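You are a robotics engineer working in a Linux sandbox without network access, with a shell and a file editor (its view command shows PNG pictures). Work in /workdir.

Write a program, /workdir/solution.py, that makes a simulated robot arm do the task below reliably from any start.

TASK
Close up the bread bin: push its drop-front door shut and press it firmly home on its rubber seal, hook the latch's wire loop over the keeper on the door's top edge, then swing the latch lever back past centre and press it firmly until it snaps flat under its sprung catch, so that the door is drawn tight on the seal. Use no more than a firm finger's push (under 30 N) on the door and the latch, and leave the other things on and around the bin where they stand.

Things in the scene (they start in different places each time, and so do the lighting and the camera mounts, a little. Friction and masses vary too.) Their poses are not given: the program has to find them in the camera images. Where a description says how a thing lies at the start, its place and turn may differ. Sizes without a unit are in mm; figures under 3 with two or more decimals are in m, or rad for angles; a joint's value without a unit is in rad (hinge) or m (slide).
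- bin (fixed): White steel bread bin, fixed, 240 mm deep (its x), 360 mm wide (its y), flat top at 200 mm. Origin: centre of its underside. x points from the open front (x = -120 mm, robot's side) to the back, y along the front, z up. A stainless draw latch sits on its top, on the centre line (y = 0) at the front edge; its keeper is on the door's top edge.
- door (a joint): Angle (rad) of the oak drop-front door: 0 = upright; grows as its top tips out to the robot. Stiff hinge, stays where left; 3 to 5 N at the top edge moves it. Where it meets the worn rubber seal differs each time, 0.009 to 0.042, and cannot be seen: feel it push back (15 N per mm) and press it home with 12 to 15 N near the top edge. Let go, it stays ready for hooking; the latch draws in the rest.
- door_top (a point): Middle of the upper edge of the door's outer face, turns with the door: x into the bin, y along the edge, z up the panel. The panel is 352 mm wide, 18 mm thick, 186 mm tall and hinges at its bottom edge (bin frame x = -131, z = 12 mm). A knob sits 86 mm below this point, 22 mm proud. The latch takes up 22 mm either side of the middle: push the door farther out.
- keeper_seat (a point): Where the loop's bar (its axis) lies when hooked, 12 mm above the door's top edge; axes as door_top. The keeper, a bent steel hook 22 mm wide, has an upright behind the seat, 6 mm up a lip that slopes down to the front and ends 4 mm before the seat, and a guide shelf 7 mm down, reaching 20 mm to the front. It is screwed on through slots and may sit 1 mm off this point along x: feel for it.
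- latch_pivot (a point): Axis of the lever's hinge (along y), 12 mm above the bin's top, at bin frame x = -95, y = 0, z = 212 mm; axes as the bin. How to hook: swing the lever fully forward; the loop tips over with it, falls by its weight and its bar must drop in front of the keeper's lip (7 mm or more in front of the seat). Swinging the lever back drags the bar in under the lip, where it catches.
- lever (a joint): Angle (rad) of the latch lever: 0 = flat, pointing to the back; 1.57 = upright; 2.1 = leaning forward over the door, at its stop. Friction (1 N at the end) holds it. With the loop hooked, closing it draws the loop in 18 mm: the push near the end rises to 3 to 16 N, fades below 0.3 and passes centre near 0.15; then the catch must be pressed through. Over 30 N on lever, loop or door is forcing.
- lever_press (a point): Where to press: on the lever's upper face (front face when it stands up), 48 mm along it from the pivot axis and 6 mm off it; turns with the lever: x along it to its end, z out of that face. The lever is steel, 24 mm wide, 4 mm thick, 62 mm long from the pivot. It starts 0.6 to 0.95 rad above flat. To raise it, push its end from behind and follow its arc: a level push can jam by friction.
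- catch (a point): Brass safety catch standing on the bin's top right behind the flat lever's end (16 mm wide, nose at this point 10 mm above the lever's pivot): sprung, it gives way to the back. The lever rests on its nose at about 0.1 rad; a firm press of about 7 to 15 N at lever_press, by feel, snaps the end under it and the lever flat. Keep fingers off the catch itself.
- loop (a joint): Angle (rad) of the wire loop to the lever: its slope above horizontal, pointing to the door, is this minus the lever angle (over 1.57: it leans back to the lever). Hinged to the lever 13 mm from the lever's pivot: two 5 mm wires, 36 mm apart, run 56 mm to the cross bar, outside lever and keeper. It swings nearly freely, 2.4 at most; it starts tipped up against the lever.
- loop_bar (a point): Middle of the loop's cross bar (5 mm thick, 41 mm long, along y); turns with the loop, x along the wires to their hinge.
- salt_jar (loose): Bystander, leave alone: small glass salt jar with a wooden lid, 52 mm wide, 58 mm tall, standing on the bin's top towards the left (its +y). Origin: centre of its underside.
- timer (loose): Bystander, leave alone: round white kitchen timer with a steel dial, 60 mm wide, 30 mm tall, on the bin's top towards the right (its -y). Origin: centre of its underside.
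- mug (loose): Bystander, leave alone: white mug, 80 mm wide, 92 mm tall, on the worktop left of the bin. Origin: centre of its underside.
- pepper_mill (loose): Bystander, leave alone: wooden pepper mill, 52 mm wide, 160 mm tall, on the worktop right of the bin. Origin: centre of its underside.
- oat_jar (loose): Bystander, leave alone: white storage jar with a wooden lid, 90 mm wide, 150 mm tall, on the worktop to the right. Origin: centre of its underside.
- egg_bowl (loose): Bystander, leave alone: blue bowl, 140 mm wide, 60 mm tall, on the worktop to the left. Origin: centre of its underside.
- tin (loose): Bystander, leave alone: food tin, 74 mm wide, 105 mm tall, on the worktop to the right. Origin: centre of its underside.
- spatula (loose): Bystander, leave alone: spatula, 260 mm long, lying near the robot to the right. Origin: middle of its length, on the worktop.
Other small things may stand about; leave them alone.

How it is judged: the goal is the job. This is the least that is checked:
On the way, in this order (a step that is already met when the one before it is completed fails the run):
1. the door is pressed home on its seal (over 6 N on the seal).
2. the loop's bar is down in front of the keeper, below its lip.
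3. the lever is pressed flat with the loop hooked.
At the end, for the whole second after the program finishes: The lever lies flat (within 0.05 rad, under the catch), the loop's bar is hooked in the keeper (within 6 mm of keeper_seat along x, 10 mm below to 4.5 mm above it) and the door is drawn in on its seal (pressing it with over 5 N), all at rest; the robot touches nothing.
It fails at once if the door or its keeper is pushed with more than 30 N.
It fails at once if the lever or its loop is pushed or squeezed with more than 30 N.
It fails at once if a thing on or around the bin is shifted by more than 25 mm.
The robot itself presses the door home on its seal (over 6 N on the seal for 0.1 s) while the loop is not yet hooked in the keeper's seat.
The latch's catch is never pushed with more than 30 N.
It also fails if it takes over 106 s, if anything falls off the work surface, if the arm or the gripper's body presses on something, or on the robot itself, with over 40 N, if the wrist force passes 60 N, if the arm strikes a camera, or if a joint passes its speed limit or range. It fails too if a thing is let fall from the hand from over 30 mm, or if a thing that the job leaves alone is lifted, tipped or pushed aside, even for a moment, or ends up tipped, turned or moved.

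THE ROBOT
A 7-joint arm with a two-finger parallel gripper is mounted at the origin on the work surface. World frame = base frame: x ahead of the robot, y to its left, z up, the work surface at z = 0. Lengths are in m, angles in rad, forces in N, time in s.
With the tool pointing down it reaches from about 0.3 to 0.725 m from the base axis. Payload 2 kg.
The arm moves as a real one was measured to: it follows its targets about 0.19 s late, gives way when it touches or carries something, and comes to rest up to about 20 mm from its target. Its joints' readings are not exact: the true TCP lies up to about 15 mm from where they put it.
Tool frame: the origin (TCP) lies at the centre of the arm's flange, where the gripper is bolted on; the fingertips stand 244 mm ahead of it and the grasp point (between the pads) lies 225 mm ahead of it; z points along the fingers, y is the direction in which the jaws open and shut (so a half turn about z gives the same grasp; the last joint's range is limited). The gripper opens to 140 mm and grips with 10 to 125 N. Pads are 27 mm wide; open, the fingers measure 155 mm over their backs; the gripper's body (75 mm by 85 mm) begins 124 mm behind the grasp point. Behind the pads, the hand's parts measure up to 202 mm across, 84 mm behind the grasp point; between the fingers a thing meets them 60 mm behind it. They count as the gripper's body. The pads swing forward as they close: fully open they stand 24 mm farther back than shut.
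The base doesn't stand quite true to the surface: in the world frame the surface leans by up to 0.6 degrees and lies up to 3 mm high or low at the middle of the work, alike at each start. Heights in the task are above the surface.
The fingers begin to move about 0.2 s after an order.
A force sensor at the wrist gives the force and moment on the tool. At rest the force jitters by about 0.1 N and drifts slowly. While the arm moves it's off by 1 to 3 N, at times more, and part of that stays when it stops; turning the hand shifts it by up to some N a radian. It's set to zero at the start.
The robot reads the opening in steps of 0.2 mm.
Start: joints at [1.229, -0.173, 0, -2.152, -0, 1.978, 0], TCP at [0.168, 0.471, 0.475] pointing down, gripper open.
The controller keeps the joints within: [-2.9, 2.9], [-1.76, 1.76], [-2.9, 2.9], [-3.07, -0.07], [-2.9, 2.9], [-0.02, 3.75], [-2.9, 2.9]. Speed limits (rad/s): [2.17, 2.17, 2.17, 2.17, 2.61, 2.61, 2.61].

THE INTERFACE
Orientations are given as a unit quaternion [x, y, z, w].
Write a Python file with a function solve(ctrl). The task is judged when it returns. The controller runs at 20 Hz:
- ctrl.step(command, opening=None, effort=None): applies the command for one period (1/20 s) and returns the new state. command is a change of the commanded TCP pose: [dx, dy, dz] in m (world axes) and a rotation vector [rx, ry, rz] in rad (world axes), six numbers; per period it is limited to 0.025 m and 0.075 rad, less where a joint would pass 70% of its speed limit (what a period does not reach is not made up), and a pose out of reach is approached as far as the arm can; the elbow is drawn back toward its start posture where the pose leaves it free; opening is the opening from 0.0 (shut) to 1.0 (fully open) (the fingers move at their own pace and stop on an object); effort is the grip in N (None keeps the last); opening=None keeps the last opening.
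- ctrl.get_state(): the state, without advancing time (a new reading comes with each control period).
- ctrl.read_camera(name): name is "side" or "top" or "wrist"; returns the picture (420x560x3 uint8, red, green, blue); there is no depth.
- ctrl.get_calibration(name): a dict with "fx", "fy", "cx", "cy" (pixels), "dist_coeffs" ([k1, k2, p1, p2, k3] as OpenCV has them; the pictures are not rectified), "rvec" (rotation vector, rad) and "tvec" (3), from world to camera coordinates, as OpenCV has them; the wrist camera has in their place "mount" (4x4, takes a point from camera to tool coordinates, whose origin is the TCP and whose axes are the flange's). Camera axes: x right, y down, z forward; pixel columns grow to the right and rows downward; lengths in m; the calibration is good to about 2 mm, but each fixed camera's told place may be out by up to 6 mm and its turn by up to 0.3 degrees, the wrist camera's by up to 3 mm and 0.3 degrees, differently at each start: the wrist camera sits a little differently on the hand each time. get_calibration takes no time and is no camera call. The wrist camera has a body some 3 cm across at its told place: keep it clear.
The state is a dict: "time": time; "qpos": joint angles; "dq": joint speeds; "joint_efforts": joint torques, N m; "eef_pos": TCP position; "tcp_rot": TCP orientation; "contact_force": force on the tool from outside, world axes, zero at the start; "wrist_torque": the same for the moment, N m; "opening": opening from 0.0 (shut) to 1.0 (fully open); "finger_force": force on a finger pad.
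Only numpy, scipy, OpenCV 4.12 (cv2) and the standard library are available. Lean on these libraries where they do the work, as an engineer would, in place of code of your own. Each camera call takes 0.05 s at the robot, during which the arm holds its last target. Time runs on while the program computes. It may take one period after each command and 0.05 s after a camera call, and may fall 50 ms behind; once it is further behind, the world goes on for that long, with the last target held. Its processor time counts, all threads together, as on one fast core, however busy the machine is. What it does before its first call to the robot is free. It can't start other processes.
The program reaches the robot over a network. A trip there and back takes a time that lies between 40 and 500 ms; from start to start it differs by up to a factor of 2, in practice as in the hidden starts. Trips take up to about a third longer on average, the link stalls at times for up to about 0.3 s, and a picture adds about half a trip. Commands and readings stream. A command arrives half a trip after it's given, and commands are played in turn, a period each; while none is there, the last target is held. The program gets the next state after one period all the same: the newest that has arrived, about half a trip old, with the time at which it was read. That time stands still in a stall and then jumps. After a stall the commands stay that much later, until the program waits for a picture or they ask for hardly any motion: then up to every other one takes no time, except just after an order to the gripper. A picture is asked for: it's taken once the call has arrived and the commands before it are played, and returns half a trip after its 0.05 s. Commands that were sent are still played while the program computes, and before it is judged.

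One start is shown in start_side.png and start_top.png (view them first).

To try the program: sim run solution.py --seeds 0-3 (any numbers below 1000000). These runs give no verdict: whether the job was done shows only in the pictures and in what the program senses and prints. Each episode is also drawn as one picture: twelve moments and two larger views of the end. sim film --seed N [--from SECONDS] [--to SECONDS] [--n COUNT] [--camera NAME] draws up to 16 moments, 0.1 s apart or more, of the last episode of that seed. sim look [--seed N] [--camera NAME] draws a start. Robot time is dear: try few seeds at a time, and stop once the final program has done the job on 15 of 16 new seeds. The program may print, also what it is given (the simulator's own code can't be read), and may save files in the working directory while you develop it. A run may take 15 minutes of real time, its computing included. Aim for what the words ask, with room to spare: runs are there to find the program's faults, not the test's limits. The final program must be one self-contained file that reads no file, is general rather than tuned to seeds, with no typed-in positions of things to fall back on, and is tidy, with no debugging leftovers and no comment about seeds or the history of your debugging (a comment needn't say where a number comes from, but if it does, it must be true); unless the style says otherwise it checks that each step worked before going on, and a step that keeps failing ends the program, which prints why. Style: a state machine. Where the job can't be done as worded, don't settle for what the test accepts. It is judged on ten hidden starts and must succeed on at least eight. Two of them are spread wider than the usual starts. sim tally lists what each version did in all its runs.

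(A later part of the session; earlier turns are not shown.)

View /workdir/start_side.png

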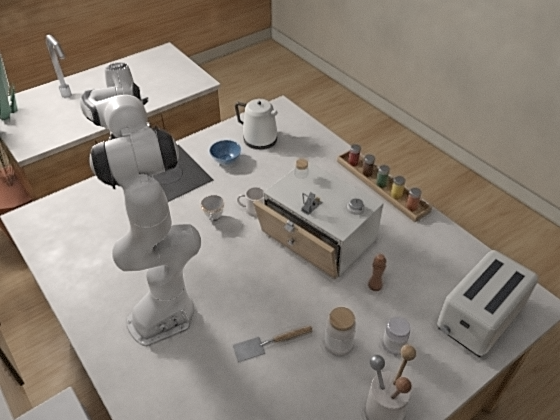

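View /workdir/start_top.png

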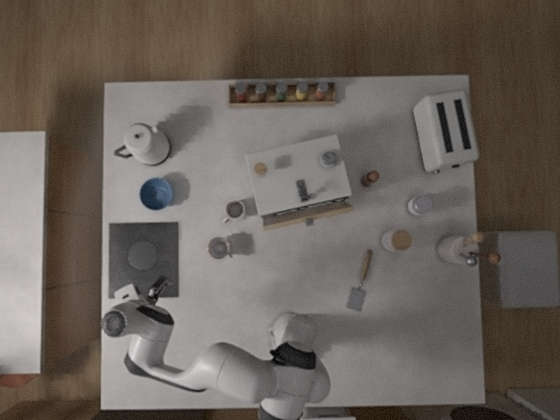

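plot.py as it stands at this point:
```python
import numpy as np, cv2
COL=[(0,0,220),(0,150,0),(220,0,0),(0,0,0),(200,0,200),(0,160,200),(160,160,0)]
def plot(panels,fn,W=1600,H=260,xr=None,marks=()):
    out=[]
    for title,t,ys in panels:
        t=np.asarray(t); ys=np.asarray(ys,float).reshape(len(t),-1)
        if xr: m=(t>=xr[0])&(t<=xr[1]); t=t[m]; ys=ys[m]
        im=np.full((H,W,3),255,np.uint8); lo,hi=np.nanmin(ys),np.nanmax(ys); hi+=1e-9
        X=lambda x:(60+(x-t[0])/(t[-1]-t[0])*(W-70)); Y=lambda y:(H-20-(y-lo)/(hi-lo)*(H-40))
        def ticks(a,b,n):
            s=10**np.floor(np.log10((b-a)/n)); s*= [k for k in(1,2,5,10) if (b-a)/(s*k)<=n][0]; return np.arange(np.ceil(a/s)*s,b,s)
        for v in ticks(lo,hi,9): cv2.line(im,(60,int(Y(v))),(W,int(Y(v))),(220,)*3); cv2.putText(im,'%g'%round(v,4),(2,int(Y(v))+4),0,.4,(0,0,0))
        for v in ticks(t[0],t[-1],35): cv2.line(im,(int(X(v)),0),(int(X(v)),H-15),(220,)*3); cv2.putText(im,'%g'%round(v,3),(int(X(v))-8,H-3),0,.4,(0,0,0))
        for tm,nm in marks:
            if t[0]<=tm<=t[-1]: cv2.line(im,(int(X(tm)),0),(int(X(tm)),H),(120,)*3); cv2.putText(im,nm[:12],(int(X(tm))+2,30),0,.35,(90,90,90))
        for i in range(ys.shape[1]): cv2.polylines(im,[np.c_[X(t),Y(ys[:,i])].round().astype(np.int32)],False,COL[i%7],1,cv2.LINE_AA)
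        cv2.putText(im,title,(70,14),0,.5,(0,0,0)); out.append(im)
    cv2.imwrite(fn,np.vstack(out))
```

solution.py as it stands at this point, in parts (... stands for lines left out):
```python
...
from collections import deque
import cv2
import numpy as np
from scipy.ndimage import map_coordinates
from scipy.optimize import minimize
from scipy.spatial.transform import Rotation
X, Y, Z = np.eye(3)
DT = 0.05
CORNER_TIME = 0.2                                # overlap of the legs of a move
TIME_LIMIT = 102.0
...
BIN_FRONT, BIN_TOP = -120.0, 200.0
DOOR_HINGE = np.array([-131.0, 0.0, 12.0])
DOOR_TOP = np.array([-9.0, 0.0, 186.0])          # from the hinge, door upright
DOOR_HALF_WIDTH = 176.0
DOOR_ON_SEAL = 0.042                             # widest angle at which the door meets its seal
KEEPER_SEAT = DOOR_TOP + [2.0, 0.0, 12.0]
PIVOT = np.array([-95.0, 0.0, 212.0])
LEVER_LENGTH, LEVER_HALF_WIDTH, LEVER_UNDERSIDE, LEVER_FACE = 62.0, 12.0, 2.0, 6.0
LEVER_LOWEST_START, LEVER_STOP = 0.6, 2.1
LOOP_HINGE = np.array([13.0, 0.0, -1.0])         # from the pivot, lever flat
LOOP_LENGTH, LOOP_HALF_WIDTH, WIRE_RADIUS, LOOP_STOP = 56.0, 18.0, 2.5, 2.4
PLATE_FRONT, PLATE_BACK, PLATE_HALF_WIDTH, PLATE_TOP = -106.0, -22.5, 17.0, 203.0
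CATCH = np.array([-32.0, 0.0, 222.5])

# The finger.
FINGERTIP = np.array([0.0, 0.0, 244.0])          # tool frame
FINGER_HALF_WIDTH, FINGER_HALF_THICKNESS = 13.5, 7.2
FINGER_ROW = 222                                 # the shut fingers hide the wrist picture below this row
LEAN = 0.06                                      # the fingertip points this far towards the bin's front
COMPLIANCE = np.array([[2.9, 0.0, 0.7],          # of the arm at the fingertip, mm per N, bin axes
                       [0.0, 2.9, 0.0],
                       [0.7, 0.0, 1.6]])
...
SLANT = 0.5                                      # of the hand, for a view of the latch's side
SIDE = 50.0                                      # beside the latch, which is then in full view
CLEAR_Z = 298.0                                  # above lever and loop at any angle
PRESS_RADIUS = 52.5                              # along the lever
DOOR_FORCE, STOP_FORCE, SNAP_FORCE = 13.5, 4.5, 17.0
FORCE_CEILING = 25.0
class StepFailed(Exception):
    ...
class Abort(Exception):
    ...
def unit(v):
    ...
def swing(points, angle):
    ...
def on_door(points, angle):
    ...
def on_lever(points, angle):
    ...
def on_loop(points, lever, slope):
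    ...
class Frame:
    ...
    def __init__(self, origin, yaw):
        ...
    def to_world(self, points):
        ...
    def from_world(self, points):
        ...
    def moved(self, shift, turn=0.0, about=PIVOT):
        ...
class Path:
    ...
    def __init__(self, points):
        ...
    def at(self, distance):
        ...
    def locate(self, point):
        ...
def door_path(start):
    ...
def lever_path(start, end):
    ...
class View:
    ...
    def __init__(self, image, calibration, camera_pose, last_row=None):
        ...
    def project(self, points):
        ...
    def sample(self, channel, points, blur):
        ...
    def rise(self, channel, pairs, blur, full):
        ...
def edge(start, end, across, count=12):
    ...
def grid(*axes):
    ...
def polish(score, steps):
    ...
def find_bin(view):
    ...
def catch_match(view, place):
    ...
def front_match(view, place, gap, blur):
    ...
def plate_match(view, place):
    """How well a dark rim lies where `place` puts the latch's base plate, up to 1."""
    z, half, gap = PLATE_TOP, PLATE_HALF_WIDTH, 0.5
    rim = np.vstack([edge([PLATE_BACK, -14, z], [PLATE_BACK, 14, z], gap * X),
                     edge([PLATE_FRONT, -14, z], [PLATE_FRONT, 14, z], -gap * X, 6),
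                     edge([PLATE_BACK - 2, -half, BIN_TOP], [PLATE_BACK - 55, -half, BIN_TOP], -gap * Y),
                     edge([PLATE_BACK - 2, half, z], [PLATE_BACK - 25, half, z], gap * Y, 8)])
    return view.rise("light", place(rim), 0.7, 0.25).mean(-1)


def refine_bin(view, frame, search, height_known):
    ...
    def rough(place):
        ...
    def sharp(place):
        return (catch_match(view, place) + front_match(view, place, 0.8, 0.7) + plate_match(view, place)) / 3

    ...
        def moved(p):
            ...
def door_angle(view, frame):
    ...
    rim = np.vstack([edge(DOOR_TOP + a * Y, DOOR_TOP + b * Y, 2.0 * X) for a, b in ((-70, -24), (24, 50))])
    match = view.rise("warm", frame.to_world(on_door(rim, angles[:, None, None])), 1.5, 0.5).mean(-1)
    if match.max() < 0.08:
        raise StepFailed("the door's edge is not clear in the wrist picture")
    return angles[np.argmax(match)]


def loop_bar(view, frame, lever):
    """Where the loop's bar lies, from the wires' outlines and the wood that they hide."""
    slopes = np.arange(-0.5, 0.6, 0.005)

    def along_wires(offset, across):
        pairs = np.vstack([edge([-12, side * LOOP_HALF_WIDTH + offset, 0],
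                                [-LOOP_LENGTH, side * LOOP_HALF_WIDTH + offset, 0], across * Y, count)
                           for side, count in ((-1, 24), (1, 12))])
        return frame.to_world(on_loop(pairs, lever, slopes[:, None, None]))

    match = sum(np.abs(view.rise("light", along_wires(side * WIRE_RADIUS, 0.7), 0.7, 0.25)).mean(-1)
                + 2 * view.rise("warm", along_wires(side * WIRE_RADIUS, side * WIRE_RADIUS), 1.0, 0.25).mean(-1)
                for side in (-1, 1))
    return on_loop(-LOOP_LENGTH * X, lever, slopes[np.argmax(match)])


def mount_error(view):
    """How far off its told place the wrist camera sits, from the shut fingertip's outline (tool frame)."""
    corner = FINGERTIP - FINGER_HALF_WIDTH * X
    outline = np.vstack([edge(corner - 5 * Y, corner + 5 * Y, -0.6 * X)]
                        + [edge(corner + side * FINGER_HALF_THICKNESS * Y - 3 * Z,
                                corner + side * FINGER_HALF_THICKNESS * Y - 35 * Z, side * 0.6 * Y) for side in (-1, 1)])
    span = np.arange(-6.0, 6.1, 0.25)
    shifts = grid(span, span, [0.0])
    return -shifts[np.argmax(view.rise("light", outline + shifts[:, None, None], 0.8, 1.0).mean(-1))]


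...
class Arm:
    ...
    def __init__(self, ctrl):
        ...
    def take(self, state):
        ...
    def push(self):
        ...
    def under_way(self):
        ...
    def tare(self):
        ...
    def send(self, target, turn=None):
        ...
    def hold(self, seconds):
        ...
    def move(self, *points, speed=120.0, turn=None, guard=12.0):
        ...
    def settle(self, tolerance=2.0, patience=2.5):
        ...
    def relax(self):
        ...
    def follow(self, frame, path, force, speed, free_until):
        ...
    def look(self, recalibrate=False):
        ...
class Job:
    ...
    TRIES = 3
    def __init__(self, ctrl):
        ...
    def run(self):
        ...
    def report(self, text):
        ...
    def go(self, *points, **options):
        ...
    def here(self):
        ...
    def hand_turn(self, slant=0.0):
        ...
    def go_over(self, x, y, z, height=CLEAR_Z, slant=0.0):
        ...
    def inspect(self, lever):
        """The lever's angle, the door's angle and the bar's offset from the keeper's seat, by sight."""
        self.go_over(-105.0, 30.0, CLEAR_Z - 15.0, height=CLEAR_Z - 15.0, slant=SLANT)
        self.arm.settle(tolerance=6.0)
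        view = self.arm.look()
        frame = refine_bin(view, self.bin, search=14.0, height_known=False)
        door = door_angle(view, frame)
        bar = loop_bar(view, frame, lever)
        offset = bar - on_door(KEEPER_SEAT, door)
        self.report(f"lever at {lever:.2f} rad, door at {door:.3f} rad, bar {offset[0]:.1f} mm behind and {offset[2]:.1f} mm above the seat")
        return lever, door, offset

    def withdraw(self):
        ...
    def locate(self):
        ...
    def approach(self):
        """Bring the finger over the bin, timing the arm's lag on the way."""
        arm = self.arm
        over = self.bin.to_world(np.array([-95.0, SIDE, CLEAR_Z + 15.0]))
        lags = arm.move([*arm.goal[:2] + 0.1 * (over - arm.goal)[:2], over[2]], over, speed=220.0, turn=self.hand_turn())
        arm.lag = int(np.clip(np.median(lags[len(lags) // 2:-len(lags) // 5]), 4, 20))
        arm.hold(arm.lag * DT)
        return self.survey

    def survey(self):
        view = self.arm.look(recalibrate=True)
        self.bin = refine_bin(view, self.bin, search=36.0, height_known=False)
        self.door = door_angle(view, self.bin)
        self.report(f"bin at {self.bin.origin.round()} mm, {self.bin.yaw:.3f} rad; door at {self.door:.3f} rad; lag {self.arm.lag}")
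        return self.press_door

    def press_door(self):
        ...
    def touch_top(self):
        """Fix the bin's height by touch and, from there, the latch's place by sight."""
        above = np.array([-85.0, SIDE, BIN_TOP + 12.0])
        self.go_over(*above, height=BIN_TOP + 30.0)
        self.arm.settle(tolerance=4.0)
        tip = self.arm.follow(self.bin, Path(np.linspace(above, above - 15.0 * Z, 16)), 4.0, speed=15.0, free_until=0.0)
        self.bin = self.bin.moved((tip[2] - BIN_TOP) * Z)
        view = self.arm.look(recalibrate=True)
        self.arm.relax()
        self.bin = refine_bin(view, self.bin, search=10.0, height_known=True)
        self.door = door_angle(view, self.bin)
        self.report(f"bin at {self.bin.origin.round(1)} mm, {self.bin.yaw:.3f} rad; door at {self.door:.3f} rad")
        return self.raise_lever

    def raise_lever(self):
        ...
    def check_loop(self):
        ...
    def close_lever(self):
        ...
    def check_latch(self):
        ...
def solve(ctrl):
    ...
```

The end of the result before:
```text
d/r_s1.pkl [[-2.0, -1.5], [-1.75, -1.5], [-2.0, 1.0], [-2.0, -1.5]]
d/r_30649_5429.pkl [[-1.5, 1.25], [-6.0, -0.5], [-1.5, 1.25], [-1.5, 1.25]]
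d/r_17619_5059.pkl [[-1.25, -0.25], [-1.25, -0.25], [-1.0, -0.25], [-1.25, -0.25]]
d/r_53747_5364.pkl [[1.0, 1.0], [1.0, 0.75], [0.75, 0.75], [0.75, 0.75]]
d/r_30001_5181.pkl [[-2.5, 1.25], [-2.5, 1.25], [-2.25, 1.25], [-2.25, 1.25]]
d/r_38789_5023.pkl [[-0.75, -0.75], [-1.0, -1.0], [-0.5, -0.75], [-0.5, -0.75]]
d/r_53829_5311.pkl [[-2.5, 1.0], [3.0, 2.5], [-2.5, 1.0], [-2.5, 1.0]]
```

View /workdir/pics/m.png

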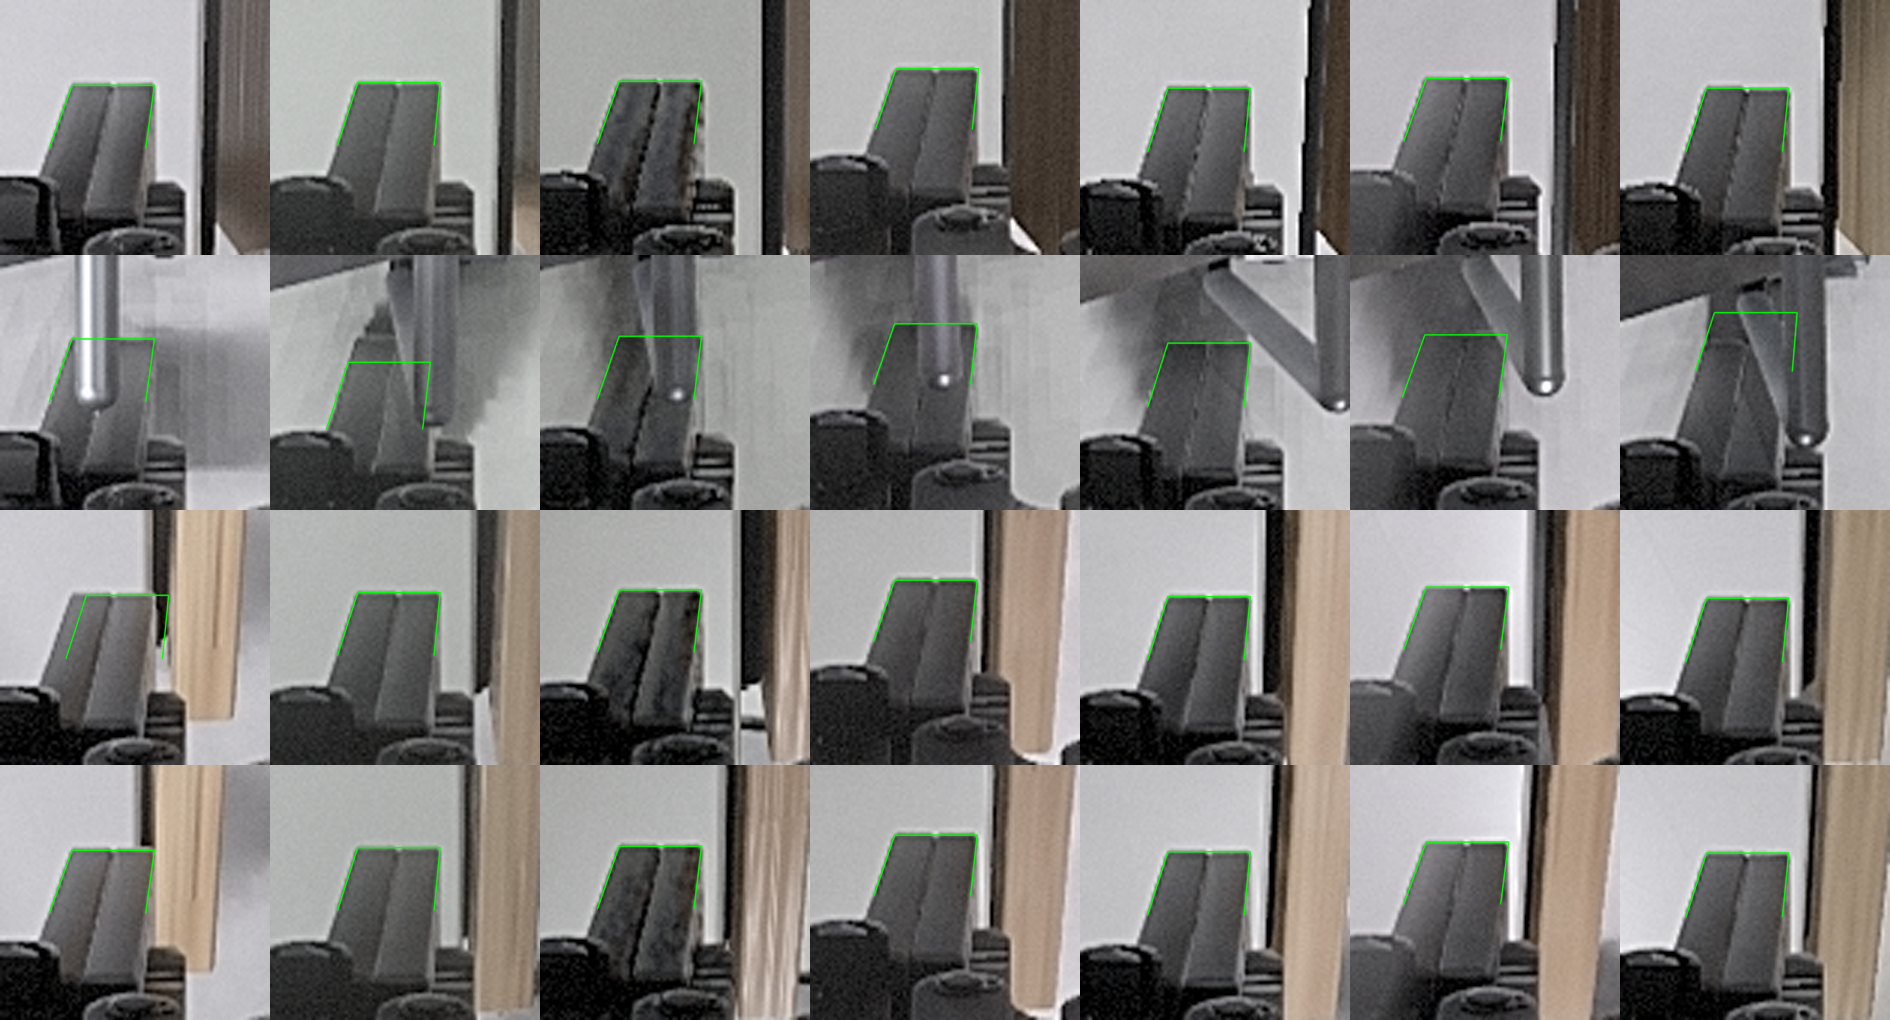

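```bash
cd /workdir; python3 - <<'E'
s=open('solution.py').read()
s=s.replace('''        view = self.arm.look(recalibrate=True)
        self.arm.relax()''','''        view = self.arm.look()
        self.arm.relax()''')
s=s.replace('np.array([-95.0, SIDE, CLEAR_Z + 15.0])','np.array([-88.0, SIDE, CLEAR_Z + 15.0])').replace('np.arange(-6.0, 6.1, 0.25)','np.arange(-5.0, 5.1, 0.25)')
s=s.replace('CATCH = np.array','SCREW_X, SCREW_Y, SCREW_RADIUS = -41.0, 9.5, 3.0\nCATCH = np.array')
s=s.replace('''    return view.rise("light", place(rim), 0.7, 0.25).mean(-1)
''','''    turns = np.linspace(0.0, 2 * np.pi, 10, endpoint=False)
    spokes = np.stack([np.cos(turns), np.sin(turns), 0 * turns], 1)[:, None]
    ring = spokes * (SCREW_RADIUS + np.array([[-0.9], [0.9]]))
    screws = np.vstack([ring + [SCREW_X, side * SCREW_Y, z + 0.5] for side in (-1, 1)])
    return (view.rise("light", place(rim), 0.7, 0.25).mean(-1) + view.rise("light", place(screws), 0.7, 0.5).mean(-1)) / 2
''').replace("How well a dark rim lies where `place` puts the latch's base plate, up to 1.","How well a dark rim and two black screws lie where `place` puts the latch's base plate, up to 1.")
s=s.replace("+ plate_match(view, place)) / 3","+ 2 * plate_match(view, place)) / 4")
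a=s.index('def loop_bar'); b=s.index('def mount_error')
s=s[:a]+'''def loop_bar(view, frame, lever):
    """Where the loop's bar lies, from the run of the wires: their outlines and the wood that they hide."""
    slopes, drifts = grid(np.arange(-0.5, 0.6, 0.01), np.arange(-3.0, 3.1, 0.5)).T[..., None, None]

    def along_wires(offset, across):
        pairs = np.vstack([edge([-3, side * LOOP_HALF_WIDTH + offset, 0],
                                [-LOOP_LENGTH, side * LOOP_HALF_WIDTH + offset, 0], across * Y, count)
                           for side, count in ((-1, 24), (1, 12))])
        return frame.to_world(on_loop(pairs, lever, slopes) + drifts[..., None] * Y)

    match = sum(np.abs(view.rise("light", along_wires(side * WIRE_RADIUS, 0.7), 0.7, 0.25)).mean(-1)
                + 2 * view.rise("warm", along_wires(side * WIRE_RADIUS, side * WIRE_RADIUS), 1.0, 0.25).mean(-1)
                for side in (-1, 1))
    return on_loop(-LOOP_LENGTH * X, lever, slopes.flat[np.argmax(match)])


'''+s[b:]
open('solution.py','w').write(s)
E
python3 ov.py $(ls -tr d/r_*)
```

View /workdir/pics/m.png

```text
d/r_s1.pkl
survey [-0.3 -2.7  0.7] -0.014 0.19 None [0.4  0.84 0.56]
touch_top [-0.6 -0.5  0. ] -0.008 0.022 None [0.44 0.44 0.62]
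check_loop [-2.6 -0.9 -8.1] -0.01 0.036 [-8.7  0.  -3.5] [0.46 0.26 0.67]
check_latch [-3.7 -3.8 -2.2] -0.013 0.009 [ 1.9  0.  -2.8] [0.46 0.63 0.5 ]
d/r_30649_5429.pkl
survey [-0.3  2.7  1.8] 0.012 0.244 None [0.39 0.91 0.55]
touch_top [-0.4  0.6  0. ] 0.008 0.026 None [0.49 0.5  0.5 ]
check_loop [-4.9 -2.3 -3.4] 0.008 0.024 [-10.    0.   -6.8] [0.4  0.54 0.53]
check_latch [-4.9 -2.6 -3.4] 0.01 0.005 [ 1.3  0.  -4.6] [0.39 0.77 0.29]
d/r_17619_5059.pkl
survey [-1.  -1.9  3.5] 0.005 0.279 None [0.5  0.98 0.79]
touch_top [-0.1  0.2  0. ] 0.002 0.037 None [0.59 0.53 0.64]
check_loop [-4.  -3.5 -0.8] 0.006 0.032 [-8.4  0.  -6.7] [0.54 0.61 0.72]
check_latch [-4.2 -3.7 -0.7] 0.008 0.008 [ 1.9  0.  -4.5] [0.56 0.86 0.52]
d/r_53747_5364.pkl
survey [ 0.1 -1.9  0.5] -0.005 0.232 None [0.49 0.96 0.71]
touch_top [0.  0.1 0. ] 0.001 0.005 None [0.53 0.46 0.78]
check_loop [-2.9 -1.9 -2.7] -0.008 0.007 [-13.1   0.   -7.5] [0.53 0.66 0.72]
check_latch [-2.4 -0.7 -4. ] -0.005 0.002 [ 0.9  0.  -6.2] [0.52 0.86 0.51]
d/r_30001_5181.pkl
survey [-0.4 -1.5  1.1] 0.001 0.235 None [0.47 0.95 0.79]
touch_top [-0.   0.3  0. ] 0.002 0.026 None [0.56 0.54 0.79]
check_loop [-4.6 -4.4  1.2] -0.023 0.021 [-9.9  0.  -8.4] [0.52 0.48 0.72]
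check_latch [-3.1 -1.8 -1.2] 0.002 0.007 [ 1.6  0.  -4. ] [0.51 0.89 0.54]
d/r_38789_5023.pkl
survey [ 0.5 -2.   1.6] 0.002 0.185 None [0.47 0.95 0.71]
touch_top [0.1 0.3 0. ] 0.002 0.025 None [0.57 0.58 0.74]
check_loop [-2.  -2.3 -0.7] -0.002 0.028 [-8.5  0.  -8.3] [0.5  0.65 0.65]
check_latch [-2.2 -1.3 -0.5] 0.002 0.005 [ 1.3  0.  -5.1] [0.51 0.82 0.51]
d/r_53829_5311.pkl
survey [-2.6 -7.4  4.7] -0.002 0.295 None [0.53 0.99 0.72]
touch_top [ 0.2  0.1 -0. ] 0.001 0.019 None [0.59 0.54 0.63]
check_loop [-2.2 -3.9  4.1] 0.001 0.022 [-10.4   0.   -6.8] [0.52 0.61 0.65]
check_latch [-1.9 -3.9  2.8] -0.004 0.005 [ 1.4  0.  -5.7] [0.54 0.83 0.48]
```

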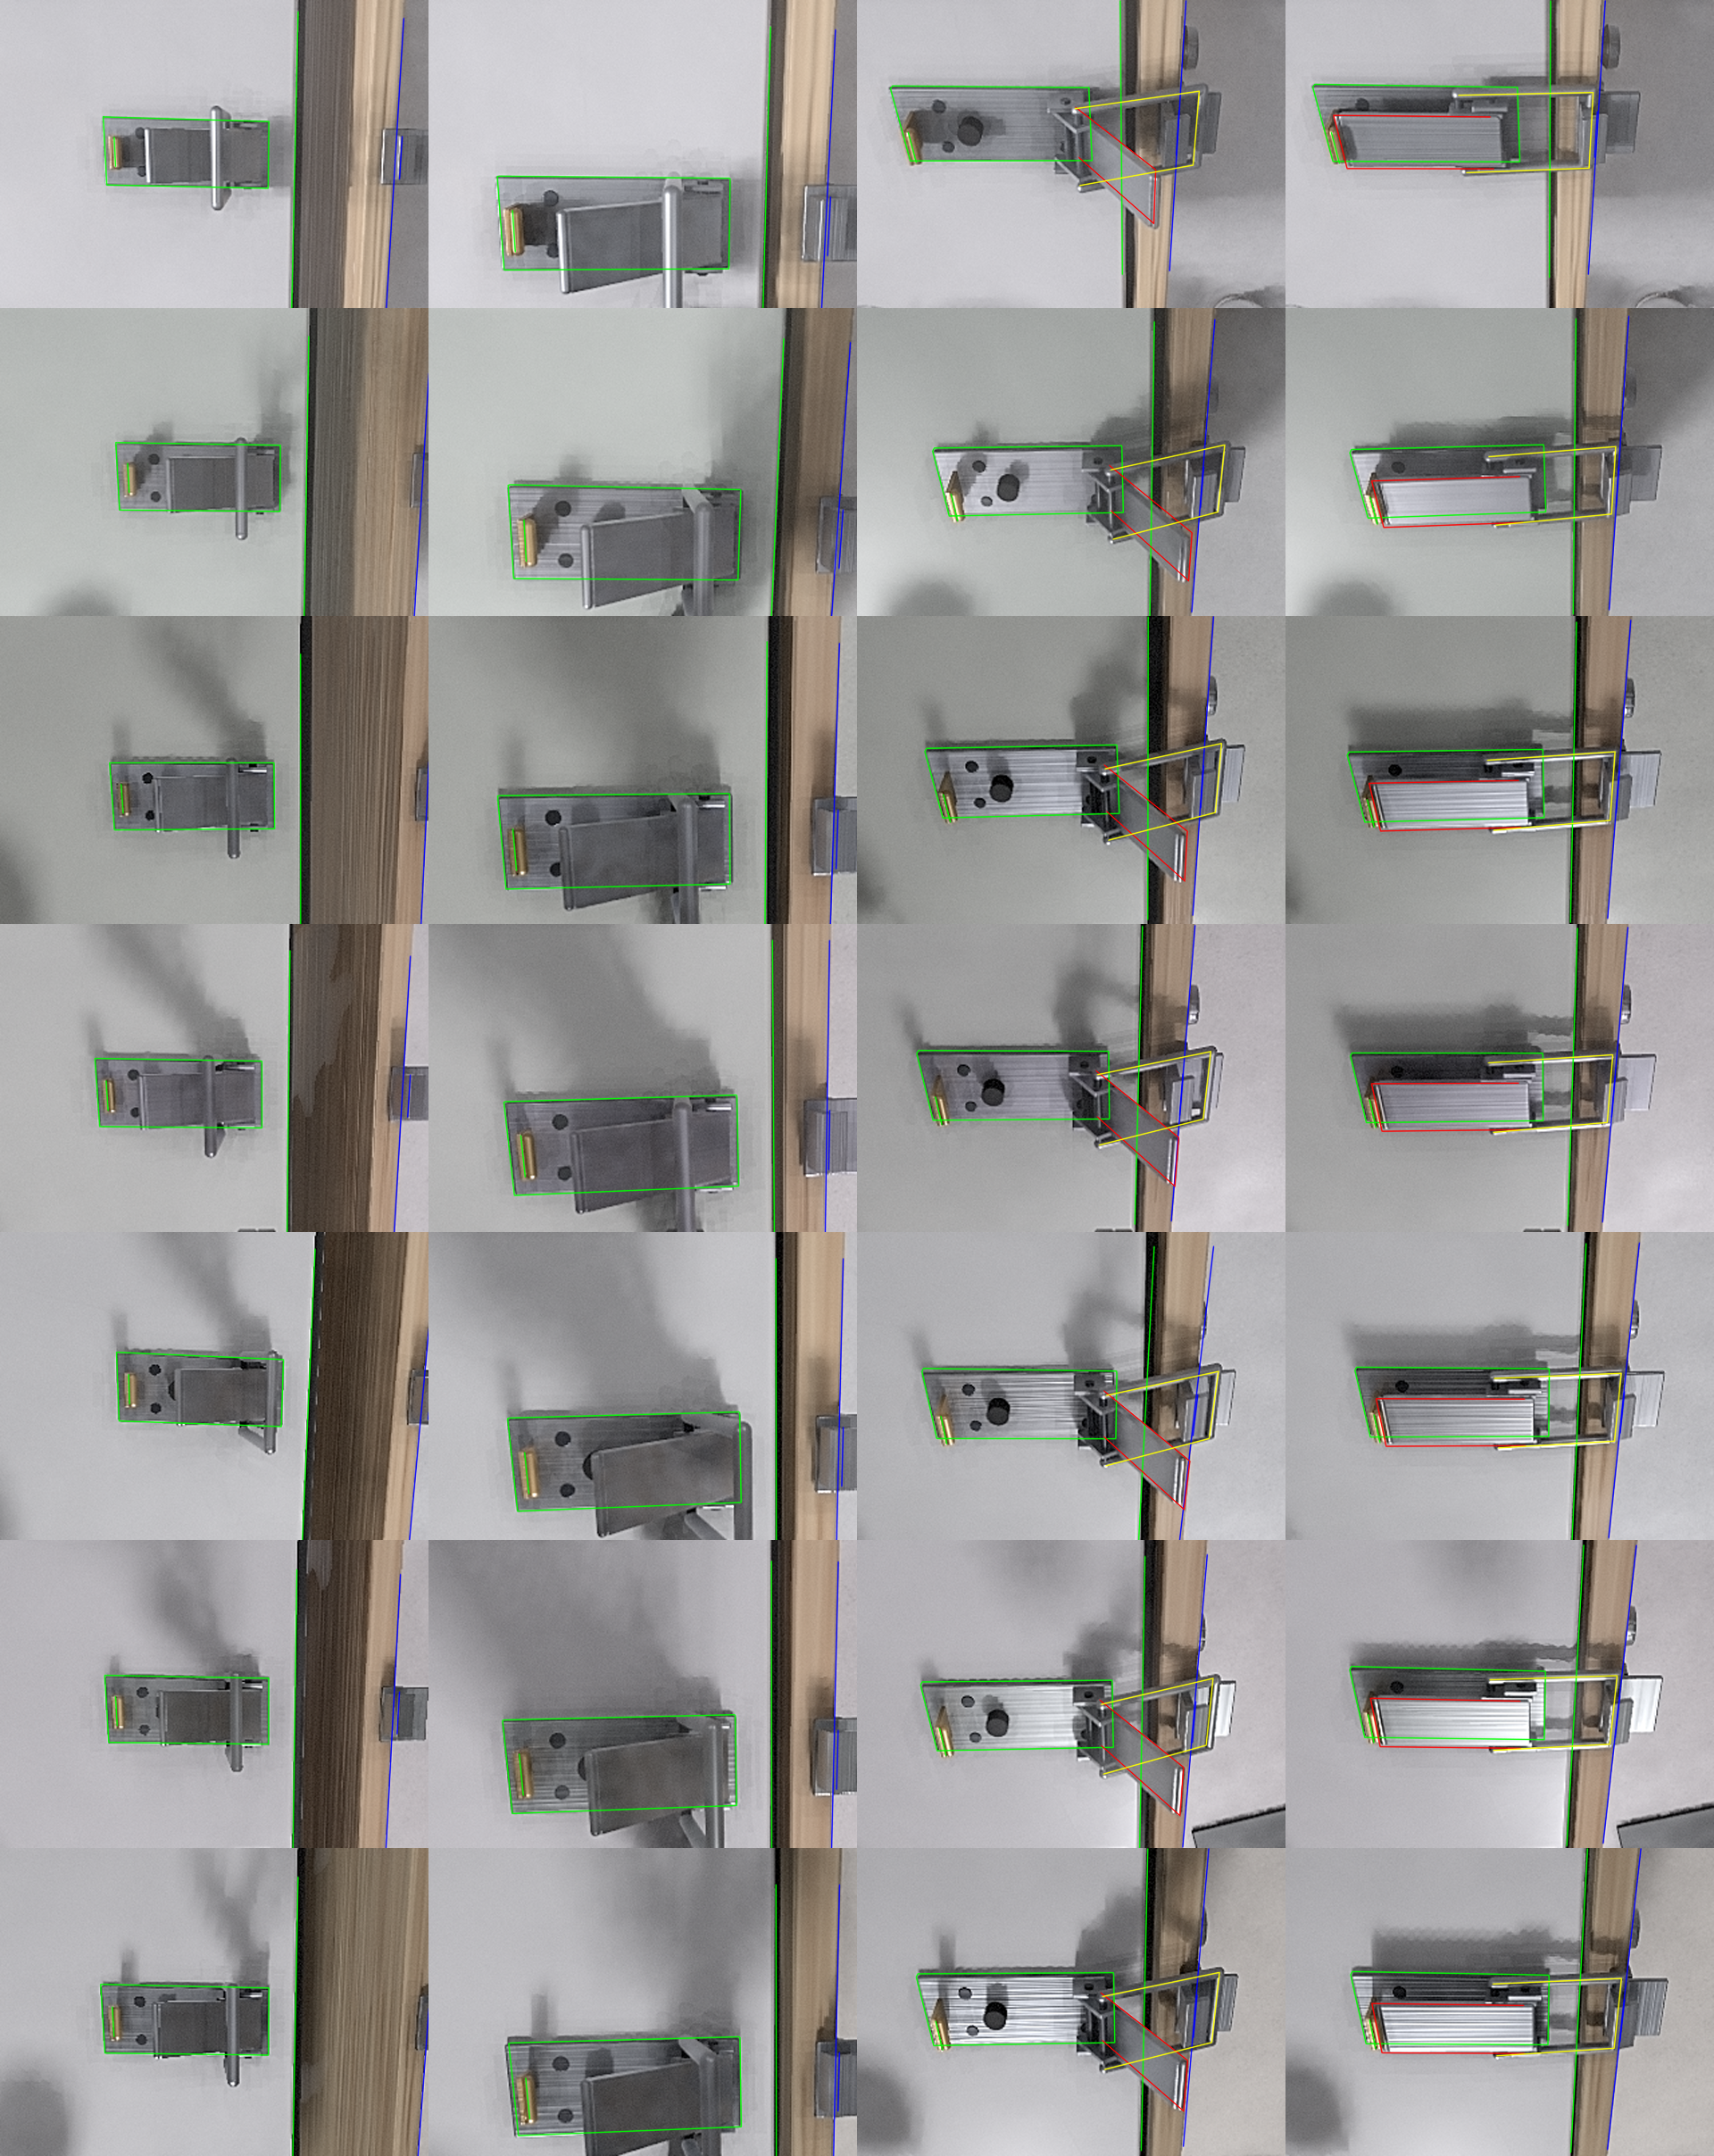

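```bash
cd /workdir; cat > an.py <<'E'
import sys,pickle,numpy as np,cv2
from solution import *
from plot import plot
P={}; 
im=np.full((900,1600,3),255,np.uint8); U=lambda p:np.c_[(p[:,0]+230)*7,(320-p[:,2])*5.5+10].astype(np.int32)
from plot import COL
for a in (.6,2.1,0): cv2.polylines(im,[U(on_lever([[0,0,2],[62,0,2],[62,0,6],[0,0,6]],a))],True,(120,)*3,2)
cv2.polylines(im,[U(np.array([[-35.5,0,220],[-35.5,0,225],[-28,0,225],[-28,0,203.]]))],False,(0,180,220),3)
for n,fn in enumerate(sys.argv[1:]):
    o=pickle.load(open(fn,'rb')); f=Frame(o['pose'][:3]*1e3,o['pose'][3]); L=o['log']
    t=np.array([l[3]['time'] for l in L]); tip=f.from_world(np.array([l[2] for l in L])*1e3); F=np.array([l[3]['contact_force'] for l in L])@f.axes; q=np.array([l[3]['qpos'] for l in L])
    M=o['marks']+[(t[-1]+1,'')]; s=fn+' q4max %.2f'%q[:,3].max()
    for (a,nm),(b,_) in zip(M,M[1:]):
        m=(t>=a)&(t<b)
        if nm in('press_door','raise_lever','close_lever'): P.setdefault(nm,[]).append(np.interp(np.arange(0,15,.05),t[m]-a,np.linalg.norm(F[m],axis=1)))
        if m.any() and nm not in('locate','survey'): s+=' %s %.1f'%(nm,np.linalg.norm(F[m],axis=1).max())
        if nm in('raise_lever','close_lever'):
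            k=m&(np.abs(tip[:,1])<30); cv2.polylines(im,[U(tip[k]+(7.2*X if nm[0]=='c' else -7.2*X))],False,COL[n%7],1,cv2.LINE_AA)
    print(s)
plot([(k,np.arange(0,15,.05),np.array(v).T) for k,v in P.items()],'pics/m.png',H=300)
cv2.imwrite('pics/m.png',np.vstack([cv2.imread('pics/m.png'),im[:750]]))
E
python3 an.py $(ls -tr d/r_*)
```

View /workdir/pics/m.png

```text
d/r_s1.pkl q4max -1.27 approach 2.1 press_door 12.2 touch_top 3.8 raise_lever 5.5 check_loop 1.6 close_lever 27.5 check_latch 11.1
d/r_30649_5429.pkl q4max -1.22 approach 2.1 press_door 13.3 touch_top 4.3 raise_lever 4.5 check_loop 1.1 close_lever 16.5 check_latch 10.5
d/r_17619_5059.pkl q4max -1.44 approach 2.2 press_door 12.2 touch_top 3.9 raise_lever 5.4 check_loop 2.1 close_lever 20.8 check_latch 9.1
d/r_53747_5364.pkl q4max -1.12 approach 1.9 press_door 12.5 touch_top 4.3 raise_lever 4.5 check_loop 1.5 close_lever 16.7 check_latch 10.5
d/r_30001_5181.pkl q4max -1.16 approach 1.6 press_door 13.1 touch_top 4.0 raise_lever 4.3 check_loop 1.2 close_lever 16.6 check_latch 8.0
d/r_38789_5023.pkl q4max -1.62 approach 2.0 press_door 13.4 touch_top 4.1 raise_lever 4.3 check_loop 1.2 close_lever 17.0 check_latch 10.9
d/r_53829_5311.pkl q4max -0.71 approach 2.6 press_door 12.9 touch_top 4.7 raise_lever 4.8 check_loop 1.0 close_lever 17.9 check_latch 10.2
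```

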